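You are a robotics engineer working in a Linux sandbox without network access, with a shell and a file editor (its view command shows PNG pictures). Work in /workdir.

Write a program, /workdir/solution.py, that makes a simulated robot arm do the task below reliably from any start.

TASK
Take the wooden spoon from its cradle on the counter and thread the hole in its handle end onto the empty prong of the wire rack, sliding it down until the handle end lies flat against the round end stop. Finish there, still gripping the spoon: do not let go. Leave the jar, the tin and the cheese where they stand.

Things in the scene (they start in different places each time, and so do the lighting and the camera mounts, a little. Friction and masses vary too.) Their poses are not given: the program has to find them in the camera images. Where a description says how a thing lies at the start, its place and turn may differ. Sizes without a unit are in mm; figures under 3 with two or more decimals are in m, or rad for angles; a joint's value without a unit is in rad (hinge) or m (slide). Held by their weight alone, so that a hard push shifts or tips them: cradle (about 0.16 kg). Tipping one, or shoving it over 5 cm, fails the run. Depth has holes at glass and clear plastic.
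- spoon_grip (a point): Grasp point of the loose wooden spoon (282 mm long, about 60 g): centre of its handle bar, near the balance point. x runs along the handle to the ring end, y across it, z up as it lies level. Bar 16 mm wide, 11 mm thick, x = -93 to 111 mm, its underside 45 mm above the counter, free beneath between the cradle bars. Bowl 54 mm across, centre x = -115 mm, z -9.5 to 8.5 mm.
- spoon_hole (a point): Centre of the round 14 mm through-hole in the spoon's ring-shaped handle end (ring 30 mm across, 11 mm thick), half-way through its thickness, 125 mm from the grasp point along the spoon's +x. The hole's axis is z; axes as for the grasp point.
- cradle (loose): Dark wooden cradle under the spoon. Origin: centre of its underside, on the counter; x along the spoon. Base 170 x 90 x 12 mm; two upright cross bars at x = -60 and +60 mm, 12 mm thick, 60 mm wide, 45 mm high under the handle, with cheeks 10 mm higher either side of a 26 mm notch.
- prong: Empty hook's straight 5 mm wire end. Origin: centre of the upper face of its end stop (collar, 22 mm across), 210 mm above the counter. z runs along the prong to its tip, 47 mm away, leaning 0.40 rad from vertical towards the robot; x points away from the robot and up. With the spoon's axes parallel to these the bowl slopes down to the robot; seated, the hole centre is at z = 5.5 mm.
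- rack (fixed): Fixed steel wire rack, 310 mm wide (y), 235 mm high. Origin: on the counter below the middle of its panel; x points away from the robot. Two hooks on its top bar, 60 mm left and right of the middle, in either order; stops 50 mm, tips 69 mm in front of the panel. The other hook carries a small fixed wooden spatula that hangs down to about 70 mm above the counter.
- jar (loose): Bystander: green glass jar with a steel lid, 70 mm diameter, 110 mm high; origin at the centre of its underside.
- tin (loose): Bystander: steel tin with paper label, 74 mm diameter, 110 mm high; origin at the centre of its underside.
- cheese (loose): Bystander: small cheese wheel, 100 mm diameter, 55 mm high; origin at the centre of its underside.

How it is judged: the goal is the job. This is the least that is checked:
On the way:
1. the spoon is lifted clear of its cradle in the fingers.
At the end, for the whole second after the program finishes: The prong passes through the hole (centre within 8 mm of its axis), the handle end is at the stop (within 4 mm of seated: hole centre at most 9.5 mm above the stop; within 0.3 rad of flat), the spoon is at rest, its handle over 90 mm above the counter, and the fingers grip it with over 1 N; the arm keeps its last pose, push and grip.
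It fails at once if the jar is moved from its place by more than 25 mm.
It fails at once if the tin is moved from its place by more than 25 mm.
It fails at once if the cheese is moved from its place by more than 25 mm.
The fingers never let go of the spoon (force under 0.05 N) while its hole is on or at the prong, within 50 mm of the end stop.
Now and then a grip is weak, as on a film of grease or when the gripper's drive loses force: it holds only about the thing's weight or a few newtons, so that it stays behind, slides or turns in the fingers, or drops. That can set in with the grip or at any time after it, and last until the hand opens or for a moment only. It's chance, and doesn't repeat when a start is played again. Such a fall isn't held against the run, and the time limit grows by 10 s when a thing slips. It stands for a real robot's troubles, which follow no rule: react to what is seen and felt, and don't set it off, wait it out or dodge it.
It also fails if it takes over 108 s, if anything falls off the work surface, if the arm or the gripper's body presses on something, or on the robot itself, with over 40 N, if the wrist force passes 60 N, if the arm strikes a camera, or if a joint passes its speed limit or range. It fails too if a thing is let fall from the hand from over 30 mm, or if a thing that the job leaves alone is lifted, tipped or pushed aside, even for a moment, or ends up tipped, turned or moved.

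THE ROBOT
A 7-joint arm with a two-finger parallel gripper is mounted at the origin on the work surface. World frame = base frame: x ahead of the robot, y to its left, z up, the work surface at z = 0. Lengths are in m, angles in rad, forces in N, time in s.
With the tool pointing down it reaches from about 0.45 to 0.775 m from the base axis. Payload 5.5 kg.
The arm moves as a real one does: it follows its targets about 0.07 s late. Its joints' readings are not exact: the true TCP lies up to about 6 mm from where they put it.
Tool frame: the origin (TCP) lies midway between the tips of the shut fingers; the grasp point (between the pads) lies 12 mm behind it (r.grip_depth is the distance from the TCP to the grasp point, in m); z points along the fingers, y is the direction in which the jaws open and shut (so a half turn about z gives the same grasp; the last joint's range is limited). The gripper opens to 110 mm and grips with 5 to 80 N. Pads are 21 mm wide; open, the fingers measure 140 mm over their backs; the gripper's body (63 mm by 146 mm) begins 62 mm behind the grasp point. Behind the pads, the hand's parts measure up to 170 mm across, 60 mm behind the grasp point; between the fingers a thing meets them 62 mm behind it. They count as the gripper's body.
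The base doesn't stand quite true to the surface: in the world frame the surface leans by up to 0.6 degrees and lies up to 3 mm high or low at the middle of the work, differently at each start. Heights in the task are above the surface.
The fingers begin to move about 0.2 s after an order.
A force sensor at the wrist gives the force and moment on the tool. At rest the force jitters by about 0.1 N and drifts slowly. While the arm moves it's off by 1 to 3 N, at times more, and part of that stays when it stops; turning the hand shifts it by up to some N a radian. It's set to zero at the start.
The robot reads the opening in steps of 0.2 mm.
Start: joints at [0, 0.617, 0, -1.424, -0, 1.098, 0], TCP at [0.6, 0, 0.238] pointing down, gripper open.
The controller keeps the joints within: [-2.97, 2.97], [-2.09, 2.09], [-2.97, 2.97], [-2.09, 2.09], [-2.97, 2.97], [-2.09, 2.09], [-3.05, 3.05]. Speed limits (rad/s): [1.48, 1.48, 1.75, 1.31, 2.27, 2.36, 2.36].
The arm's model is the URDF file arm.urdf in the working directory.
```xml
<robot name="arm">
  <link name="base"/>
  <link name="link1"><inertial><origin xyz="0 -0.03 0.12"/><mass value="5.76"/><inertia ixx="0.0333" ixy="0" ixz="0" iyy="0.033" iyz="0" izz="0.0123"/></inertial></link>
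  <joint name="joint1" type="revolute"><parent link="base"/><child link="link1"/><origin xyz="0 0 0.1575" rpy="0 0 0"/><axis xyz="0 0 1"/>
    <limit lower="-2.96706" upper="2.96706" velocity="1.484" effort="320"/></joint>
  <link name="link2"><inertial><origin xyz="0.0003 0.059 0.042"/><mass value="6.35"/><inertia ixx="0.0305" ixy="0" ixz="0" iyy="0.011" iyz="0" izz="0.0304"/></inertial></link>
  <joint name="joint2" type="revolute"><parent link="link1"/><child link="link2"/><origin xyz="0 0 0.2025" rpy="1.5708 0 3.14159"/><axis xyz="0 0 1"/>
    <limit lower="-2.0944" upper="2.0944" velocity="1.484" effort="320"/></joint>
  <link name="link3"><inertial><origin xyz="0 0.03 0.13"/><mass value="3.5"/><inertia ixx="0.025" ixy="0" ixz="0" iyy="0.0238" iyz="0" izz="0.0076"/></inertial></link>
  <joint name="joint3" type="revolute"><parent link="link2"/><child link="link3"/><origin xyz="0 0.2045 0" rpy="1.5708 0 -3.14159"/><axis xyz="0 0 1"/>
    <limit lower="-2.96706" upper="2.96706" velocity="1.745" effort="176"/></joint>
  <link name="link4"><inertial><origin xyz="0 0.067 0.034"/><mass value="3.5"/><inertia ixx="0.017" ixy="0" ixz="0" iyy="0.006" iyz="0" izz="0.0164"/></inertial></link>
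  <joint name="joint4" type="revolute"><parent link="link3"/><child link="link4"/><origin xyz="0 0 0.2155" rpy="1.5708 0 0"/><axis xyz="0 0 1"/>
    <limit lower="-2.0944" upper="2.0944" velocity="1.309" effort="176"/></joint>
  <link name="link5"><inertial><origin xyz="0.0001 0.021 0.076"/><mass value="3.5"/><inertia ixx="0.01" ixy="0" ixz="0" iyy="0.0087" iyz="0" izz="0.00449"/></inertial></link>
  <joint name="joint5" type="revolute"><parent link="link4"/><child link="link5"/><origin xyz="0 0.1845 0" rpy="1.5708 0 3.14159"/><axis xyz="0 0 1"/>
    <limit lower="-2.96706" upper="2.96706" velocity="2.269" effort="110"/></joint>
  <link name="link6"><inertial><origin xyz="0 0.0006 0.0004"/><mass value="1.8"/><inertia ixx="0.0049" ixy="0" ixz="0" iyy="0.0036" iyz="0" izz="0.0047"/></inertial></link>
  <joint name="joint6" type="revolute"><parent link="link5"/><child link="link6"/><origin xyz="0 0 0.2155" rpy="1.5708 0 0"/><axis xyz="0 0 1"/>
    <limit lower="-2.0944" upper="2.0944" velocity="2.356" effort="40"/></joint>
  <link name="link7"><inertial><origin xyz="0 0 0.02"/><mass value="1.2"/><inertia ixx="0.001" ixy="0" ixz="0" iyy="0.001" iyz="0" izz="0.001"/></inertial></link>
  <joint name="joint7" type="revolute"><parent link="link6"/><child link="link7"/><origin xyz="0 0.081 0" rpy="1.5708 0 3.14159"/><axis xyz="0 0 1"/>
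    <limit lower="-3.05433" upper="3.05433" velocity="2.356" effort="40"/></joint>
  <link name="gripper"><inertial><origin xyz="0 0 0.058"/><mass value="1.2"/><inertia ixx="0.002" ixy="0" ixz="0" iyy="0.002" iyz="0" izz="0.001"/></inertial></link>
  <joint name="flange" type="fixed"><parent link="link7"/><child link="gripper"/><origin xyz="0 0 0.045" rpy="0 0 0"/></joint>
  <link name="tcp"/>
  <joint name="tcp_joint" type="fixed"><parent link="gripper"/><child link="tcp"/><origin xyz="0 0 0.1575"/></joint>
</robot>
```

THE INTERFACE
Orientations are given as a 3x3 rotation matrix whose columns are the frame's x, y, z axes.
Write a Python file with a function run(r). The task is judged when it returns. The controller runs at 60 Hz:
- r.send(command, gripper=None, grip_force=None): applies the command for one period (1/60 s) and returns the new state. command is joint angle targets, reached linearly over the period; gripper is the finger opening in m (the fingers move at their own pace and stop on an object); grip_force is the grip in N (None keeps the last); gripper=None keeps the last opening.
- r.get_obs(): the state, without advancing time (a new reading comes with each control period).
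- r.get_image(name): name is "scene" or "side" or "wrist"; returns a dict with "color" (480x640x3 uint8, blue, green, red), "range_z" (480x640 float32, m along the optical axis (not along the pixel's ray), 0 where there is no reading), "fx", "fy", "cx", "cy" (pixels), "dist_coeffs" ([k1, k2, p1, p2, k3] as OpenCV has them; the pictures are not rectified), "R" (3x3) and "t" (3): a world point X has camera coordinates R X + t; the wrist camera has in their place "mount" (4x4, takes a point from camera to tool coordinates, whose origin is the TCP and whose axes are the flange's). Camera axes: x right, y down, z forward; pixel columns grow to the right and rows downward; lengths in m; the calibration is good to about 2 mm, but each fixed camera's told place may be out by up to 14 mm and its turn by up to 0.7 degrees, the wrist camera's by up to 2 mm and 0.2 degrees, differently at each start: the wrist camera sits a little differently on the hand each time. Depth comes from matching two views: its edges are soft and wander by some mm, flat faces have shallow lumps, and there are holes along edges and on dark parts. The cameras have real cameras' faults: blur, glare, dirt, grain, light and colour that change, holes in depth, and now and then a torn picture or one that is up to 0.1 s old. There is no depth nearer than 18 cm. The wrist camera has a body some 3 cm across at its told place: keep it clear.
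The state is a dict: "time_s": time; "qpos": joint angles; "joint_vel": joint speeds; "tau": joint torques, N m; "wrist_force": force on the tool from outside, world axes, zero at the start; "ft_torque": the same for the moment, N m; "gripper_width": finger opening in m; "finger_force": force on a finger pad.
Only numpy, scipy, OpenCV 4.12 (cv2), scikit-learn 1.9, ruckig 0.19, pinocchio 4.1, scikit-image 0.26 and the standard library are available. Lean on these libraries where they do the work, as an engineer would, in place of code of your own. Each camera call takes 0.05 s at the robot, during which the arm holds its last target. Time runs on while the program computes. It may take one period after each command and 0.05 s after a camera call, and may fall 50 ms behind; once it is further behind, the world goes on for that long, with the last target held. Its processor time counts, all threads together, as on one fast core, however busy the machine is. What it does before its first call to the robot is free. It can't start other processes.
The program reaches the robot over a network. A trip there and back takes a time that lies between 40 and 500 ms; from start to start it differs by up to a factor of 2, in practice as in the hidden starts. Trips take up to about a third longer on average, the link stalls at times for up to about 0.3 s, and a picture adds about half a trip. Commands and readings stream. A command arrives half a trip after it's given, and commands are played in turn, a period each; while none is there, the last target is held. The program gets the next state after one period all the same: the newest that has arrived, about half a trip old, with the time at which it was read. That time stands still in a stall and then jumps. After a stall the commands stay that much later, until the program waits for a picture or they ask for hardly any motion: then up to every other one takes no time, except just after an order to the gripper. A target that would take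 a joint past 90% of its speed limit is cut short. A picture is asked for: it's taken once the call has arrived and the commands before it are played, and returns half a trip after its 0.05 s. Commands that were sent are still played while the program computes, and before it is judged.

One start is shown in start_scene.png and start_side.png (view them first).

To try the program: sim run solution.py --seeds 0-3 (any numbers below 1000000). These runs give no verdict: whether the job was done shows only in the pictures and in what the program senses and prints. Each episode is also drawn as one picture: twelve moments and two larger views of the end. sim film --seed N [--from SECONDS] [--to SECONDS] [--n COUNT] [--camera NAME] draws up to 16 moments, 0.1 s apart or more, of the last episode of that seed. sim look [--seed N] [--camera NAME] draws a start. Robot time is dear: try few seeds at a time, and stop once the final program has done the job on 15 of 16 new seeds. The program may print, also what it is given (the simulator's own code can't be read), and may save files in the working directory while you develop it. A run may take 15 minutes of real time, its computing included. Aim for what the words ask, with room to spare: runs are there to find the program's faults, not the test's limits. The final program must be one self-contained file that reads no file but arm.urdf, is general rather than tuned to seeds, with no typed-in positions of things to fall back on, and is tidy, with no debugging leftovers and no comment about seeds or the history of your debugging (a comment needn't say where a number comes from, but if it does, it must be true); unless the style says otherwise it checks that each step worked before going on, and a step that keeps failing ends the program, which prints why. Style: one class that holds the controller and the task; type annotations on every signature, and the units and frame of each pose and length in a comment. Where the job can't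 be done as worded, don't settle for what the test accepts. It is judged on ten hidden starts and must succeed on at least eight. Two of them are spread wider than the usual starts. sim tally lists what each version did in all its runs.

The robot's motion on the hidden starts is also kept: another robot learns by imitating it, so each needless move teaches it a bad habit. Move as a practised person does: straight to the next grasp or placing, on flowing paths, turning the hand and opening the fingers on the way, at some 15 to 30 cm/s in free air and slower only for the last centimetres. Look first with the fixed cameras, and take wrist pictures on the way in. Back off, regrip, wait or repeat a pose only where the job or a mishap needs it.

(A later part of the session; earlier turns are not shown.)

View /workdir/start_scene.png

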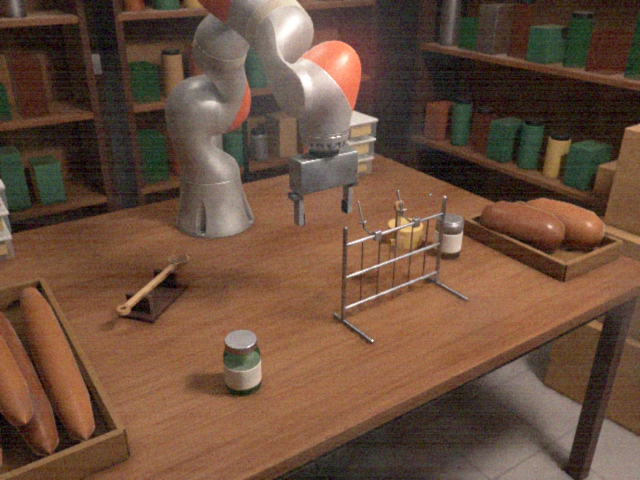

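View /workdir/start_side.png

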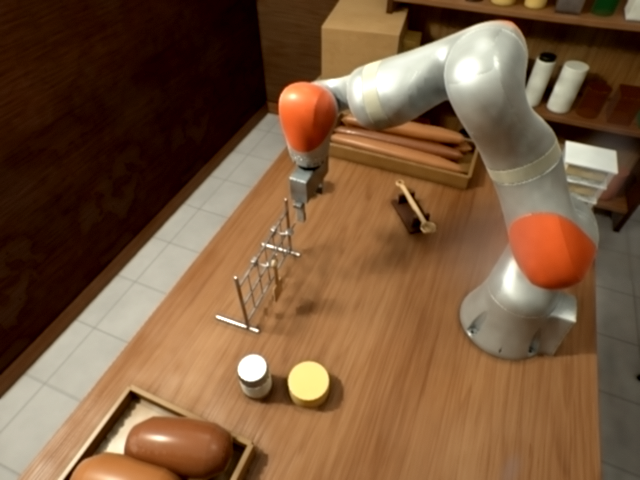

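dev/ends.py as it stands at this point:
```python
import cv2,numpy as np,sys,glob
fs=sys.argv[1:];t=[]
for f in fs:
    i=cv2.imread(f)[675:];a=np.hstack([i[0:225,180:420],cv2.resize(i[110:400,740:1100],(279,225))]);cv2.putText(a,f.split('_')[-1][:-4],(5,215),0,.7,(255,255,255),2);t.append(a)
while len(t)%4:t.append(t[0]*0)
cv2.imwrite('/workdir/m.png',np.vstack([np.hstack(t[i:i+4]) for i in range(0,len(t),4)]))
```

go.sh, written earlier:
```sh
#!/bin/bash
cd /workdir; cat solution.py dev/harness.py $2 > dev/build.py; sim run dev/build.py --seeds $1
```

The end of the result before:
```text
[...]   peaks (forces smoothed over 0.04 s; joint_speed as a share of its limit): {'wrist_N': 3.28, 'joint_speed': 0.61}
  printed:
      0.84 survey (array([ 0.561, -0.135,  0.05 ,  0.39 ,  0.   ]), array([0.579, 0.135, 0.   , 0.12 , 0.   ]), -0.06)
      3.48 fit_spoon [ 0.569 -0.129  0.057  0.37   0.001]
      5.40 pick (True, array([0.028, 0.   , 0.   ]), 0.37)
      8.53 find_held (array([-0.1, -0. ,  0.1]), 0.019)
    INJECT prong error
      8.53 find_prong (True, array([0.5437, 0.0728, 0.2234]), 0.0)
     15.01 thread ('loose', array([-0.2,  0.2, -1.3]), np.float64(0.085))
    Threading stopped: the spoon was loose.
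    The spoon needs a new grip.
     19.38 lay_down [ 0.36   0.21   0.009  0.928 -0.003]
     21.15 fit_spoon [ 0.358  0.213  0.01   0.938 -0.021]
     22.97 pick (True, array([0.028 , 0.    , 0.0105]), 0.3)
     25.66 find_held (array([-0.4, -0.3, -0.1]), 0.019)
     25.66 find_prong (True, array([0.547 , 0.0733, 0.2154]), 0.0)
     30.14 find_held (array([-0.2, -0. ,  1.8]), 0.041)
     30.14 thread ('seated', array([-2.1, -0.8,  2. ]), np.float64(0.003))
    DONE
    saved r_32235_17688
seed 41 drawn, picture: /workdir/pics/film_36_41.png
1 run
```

```bash
cd /workdir; sim run solution.py --seeds 5000-5007 | grep -v -e drawn -e printed:; python dev/ends.py pics/film_*_500[0-7].png
```

View /workdir/m.png

```text
seed 5000: ran (14.32 s, 0.58 s of it while the program computed)
  peaks (forces smoothed over 0.04 s; joint_speed as a share of its limit): {'wrist_N': 2.87, 'joint_speed': 0.49}
    The spoon is seated on the prong.
seed 5001: ran (15.03 s, 0.57 s of it while the program computed)
  peaks (forces smoothed over 0.04 s; joint_speed as a share of its limit): {'wrist_N': 3.0, 'joint_speed': 0.47}
    The spoon is seated on the prong.
seed 5002: ran (14.27 s, 0.39 s of it while the program computed)
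  peaks (forces smoothed over 0.04 s; joint_speed as a share of its limit): {'wrist_N': 2.82, 'joint_speed': 0.56}
    The spoon is seated on the prong.
seed 5003: ran (16.05 s, 0.6 s of it while the program computed)
  peaks (forces smoothed over 0.04 s; joint_speed as a share of its limit): {'wrist_N': 4.8, 'joint_speed': 0.43}
    The spoon is seated on the prong.
seed 5004: ran (18.25 s, 0.96 s of it while the program computed)
  peaks (forces smoothed over 0.04 s; joint_speed as a share of its limit): {'wrist_N': 8.31, 'joint_speed': 0.47}
    The spoon is seated on the prong.
seed 5005: ran (16.27 s, 0.62 s of it while the program computed)
  peaks (forces smoothed over 0.04 s; joint_speed as a share of its limit): {'wrist_N': 3.51, 'joint_speed': 0.54}
    The spoon is seated on the prong.
seed 5006: ran (16.96 s, 0.5 s of it while the program computed)
  peaks (forces smoothed over 0.04 s; joint_speed as a share of its limit): {'wrist_N': 2.98, 'joint_speed': 0.57}
    The spoon is seated on the prong.
seed 5007: ran (14.28 s, 0.53 s of it while the program computed)
  peaks (forces smoothed over 0.04 s; joint_speed as a share of its limit): {'wrist_N': 3.09, 'joint_speed': 0.44}
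    The spoon is seated on the prong.
8 run
```

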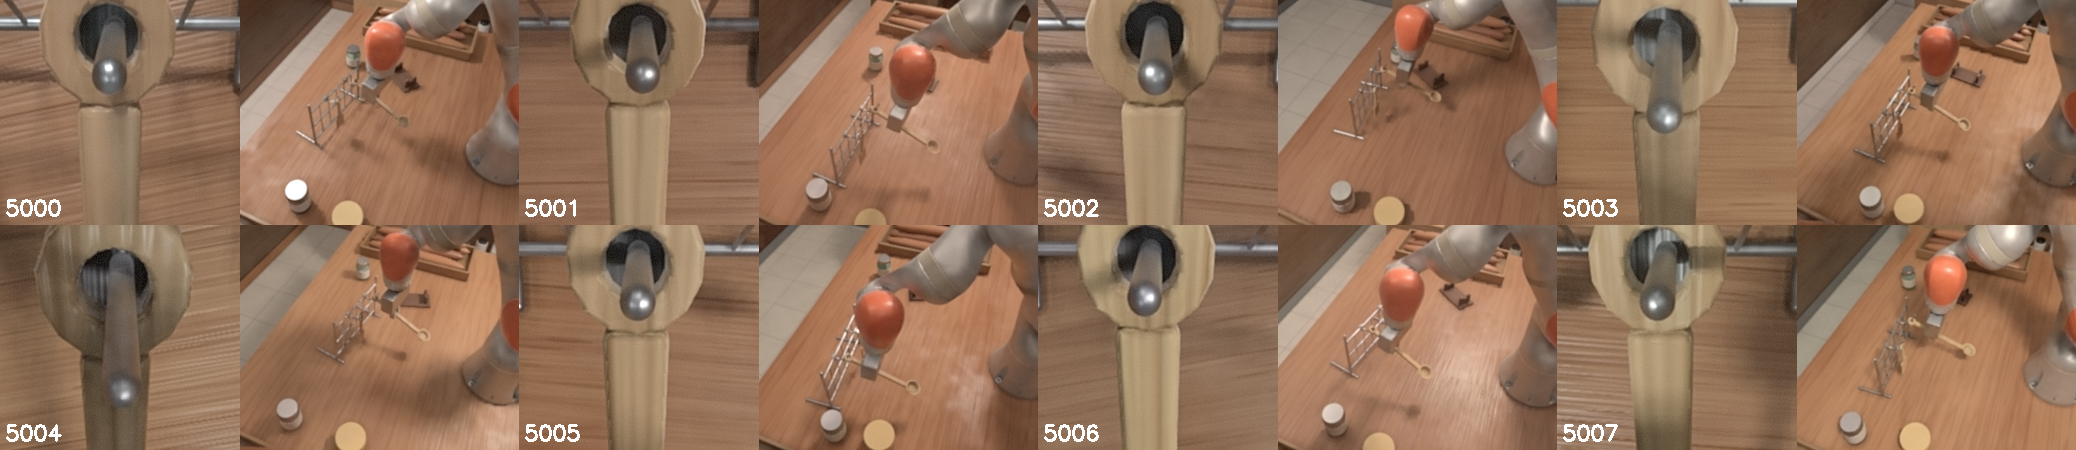

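```bash
cd /workdir; f=$(sim film --seed 5004 --from 5.5 --to 17 --n 16 --camera scene | awk '{print $2}'); cp $f m1.png; sim run solution.py --seeds 5008-5015 | grep -v -e drawn -e printed:; python dev/ends.py pics/film_*_500[89].png pics/film_*_501[0-5].png
```

View /workdir/m1.png

View /workdir/m.png

```text
seed 5008: ran (16.39 s, 0.62 s of it while the program computed)
  peaks (forces smoothed over 0.04 s; joint_speed as a share of its limit): {'wrist_N': 2.82, 'joint_speed': 0.58}
    The spoon is seated on the prong.
seed 5009: ran (21.51 s, 0.64 s of it while the program computed)
  peaks (forces smoothed over 0.04 s; joint_speed as a share of its limit): {'wrist_N': 3.12, 'joint_speed': 0.54}
    The spoon needs a new grip.
    The spoon is seated on the prong.
seed 5010: ran (22.23 s, 0.62 s of it while the program computed)
  peaks (forces smoothed over 0.04 s; joint_speed as a share of its limit): {'wrist_N': 2.77, 'joint_speed': 0.55}
    The spoon needs a new grip.
    The spoon is seated on the prong.
seed 5011: ran (15.6 s, 0.4 s of it while the program computed)
  peaks (forces smoothed over 0.04 s; joint_speed as a share of its limit): {'wrist_N': 2.98, 'joint_speed': 0.53}
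    The spoon is seated on the prong.
seed 5012: ran (16.33 s, 0.42 s of it while the program computed)
  peaks (forces smoothed over 0.04 s; joint_speed as a share of its limit): {'wrist_N': 3.87, 'joint_speed': 0.51}
    The spoon is seated on the prong.
seed 5013: ran (17.77 s, 0.57 s of it while the program computed)
  peaks (forces smoothed over 0.04 s; joint_speed as a share of its limit): {'wrist_N': 2.82, 'joint_speed': 0.4}
    The spoon is seated on the prong.
seed 5014: ran (21.12 s, 0.62 s of it while the program computed)
  peaks (forces smoothed over 0.04 s; joint_speed as a share of its limit): {'wrist_N': 2.98, 'joint_speed': 0.44}
    The spoon needs a new grip.
    The spoon is seated on the prong.
seed 5015: ran (15.82 s, 0.58 s of it while the program computed)
  peaks (forces smoothed over 0.04 s; joint_speed as a share of its limit): {'wrist_N': 2.79, 'joint_speed': 0.39}
    The spoon is seated on the prong.
8 run
```

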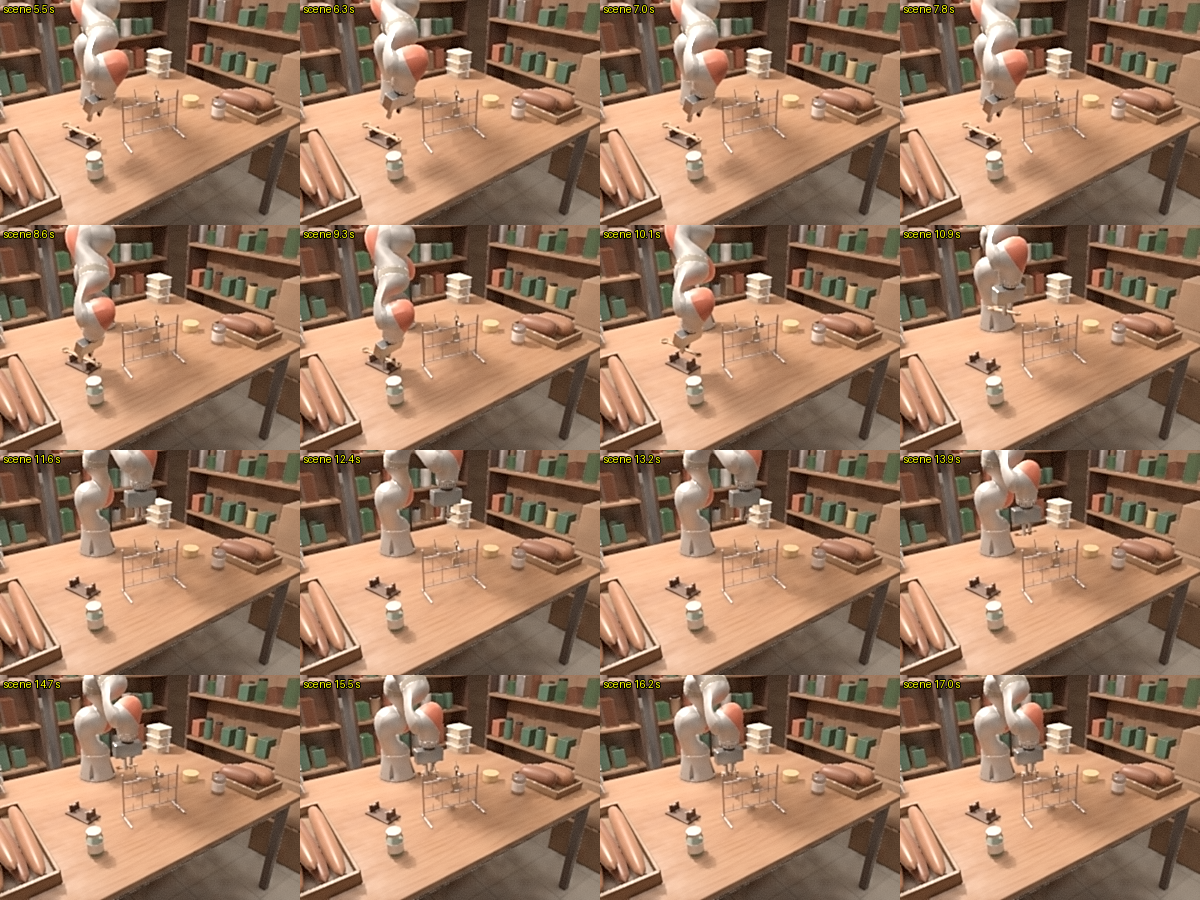

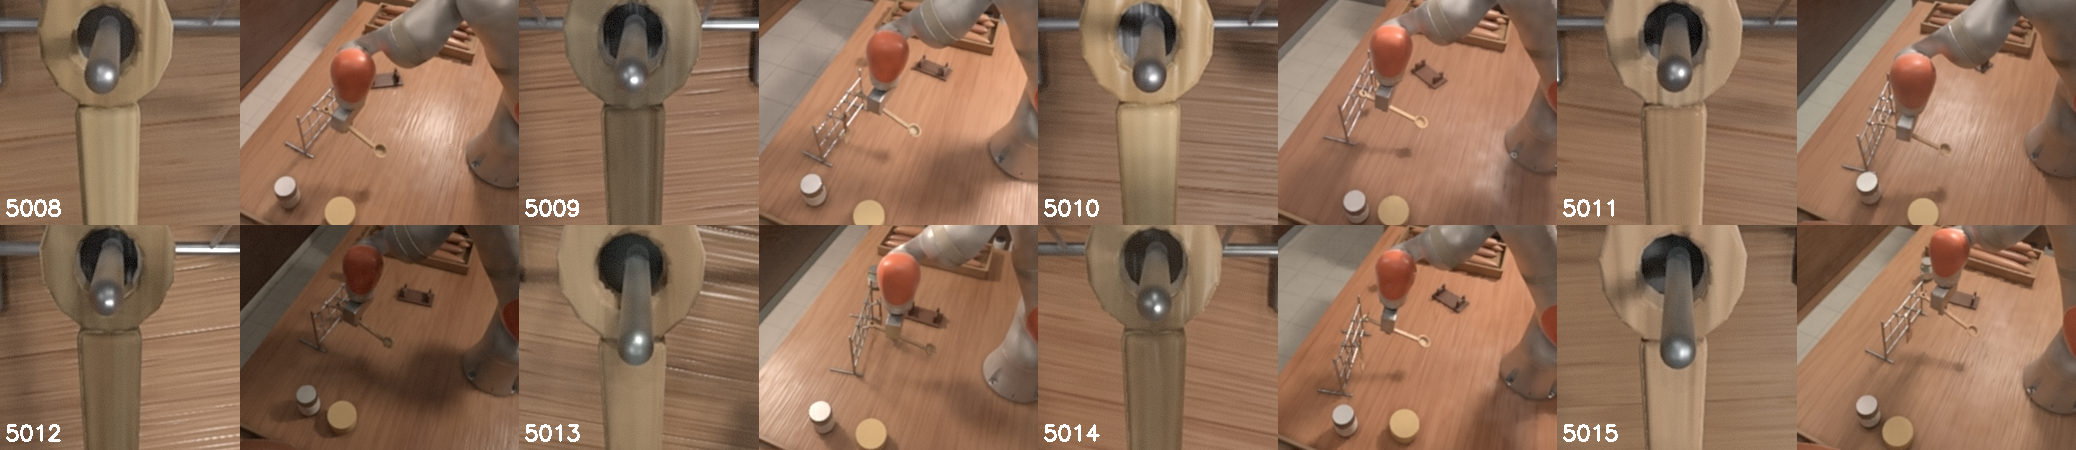

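```bash
cd /workdir; for s in 5004 5009 5013; do dev/go.sh $s | grep -v -e drawn -e printed: -e '1 run'; done
```

```text
seed 5004: ran (15.86 s, 0.47 s of it while the program computed)
  peaks (forces smoothed over 0.04 s; joint_speed as a share of its limit): {'wrist_N': 2.71, 'joint_speed': 0.47}
      1.24 survey (array([ 0.411, -0.285,  0.05 ,  0.32 ,  0.   ]), array([ 0.585,  0.027,  0.   , -0.2  , -0.   ]), -0.06)
      4.66 fit_spoon [ 0.418 -0.291  0.049  0.331  0.013]
      6.73 pick (True, array([0.028, 0.   , 0.   ]), 0.44)
     10.01 find_held (array([-0.8, -1. , -0.3]), 0.007)
     10.01 find_prong (True, array([ 0.5274, -0.0299,  0.2103]), 0.0)
     14.33 find_held (array([-0.7, -0. ,  0.3]), 0.017)
     14.33 thread ('seated', array([-1.4,  0.4,  1.4]), np.float64(0.0045))
    DONE
    saved r_37327_17849
seed 5009: ran (15.75 s, 0.44 s of it while the program computed)
  peaks (forces smoothed over 0.04 s; joint_speed as a share of its limit): {'wrist_N': 2.93, 'joint_speed': 0.54}
      1.13 survey (array([ 0.453, -0.315,  0.05 , -0.1  , -0.   ]), array([ 0.693,  0.183,  0.   , -0.08 , -0.   ]), -0.06)
      4.30 fit_spoon [ 0.451 -0.327  0.05  -0.116  0.013]
      6.33 pick (True, array([0.028, 0.   , 0.   ]), 0.3)
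     10.11 find_held (array([-0.2, -0.7,  1.2]), 0.029)
     10.11 find_prong (True, array([0.6279, 0.1229, 0.2103]), 0.0)
     14.25 find_held (array([-0.2, -0.1,  1.2]), 0.031)
     14.25 thread ('seated', array([-0.9,  0.2,  0.7]), np.float64(0.0045))
    DONE
    saved r_38068_17866
seed 5013: ran (15.77 s, 0.62 s of it while the program computed)
  peaks (forces smoothed over 0.04 s; joint_speed as a share of its limit): {'wrist_N': 2.85, 'joint_speed': 0.41}
      1.34 survey (array([ 0.423, -0.165,  0.05 , -0.03 , -0.   ]), array([0.603, 0.093, 0.   , 0.16 , 0.   ]), 0.06)
      4.40 fit_spoon [ 0.426 -0.168  0.054 -0.032  0.015]
      6.49 pick (True, array([0.028, 0.   , 0.   ]), 0.3)
      9.87 find_held (array([-0.2, -0.2,  0.5]), 0.031)
      9.87 find_prong (True, array([0.552 , 0.1353, 0.2161]), 0.0)
     14.22 find_held (array([-0.1, -0.1,  0.7]), 0.032)
     14.22 thread ('seated', array([-1.5, -0.4,  1.8]), np.float64(0.0045))
    DONE
    saved r_33171_17891
```

```bash
cd /workdir; rm -rf data m.png m0.png m1.png __pycache__ dev/__pycache__; grep -n -i -E "seed [0-9]|debug|TODO|print\('#" solution.py; grep -c "^class " solution.py; wc -l solution.py; sim tally | tail -8
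```

```text
1
980 solution.py
version 12, dev/build.py: 1 runs, on seeds 11; peak wrist force 4 N, highest fall 73 mm, largest shift of a thing to be left alone 0 mm
version 13, dev/build.py: 1 runs, on seeds 11; peak wrist force 65 N, highest fall 3 mm, largest shift of a thing to be left alone 0 mm
version 14, dev/build.py: 1 runs, on seeds 11; peak wrist force 4 N, highest fall 58 mm, largest shift of a thing to be left alone 0 mm
version 15, dev/build.py: 2 runs, on seeds 11-12; peak wrist force 7 N, highest fall 8 mm, largest shift of a thing to be left alone 0 mm
version 16, dev/build.py: 1 runs, on seeds 25; peak wrist force 5 N, highest fall 0 mm, largest shift of a thing to be left alone 0 mm
version 17, dev/build.py: 1 runs, on seeds 41; peak wrist force 3 N, highest fall 7 mm, largest shift of a thing to be left alone 0 mm
version 18, solution.py as it stands: 16 runs, on seeds 5000-5015; peak wrist force 8 N, highest fall 0 mm, largest shift of a thing to be left alone 0 mm
version 19, dev/build.py: 3 runs, on seeds 5004,5009,5013; peak wrist force 3 N, highest fall 0 mm, largest shift of a thing to be left alone 0 mm
```

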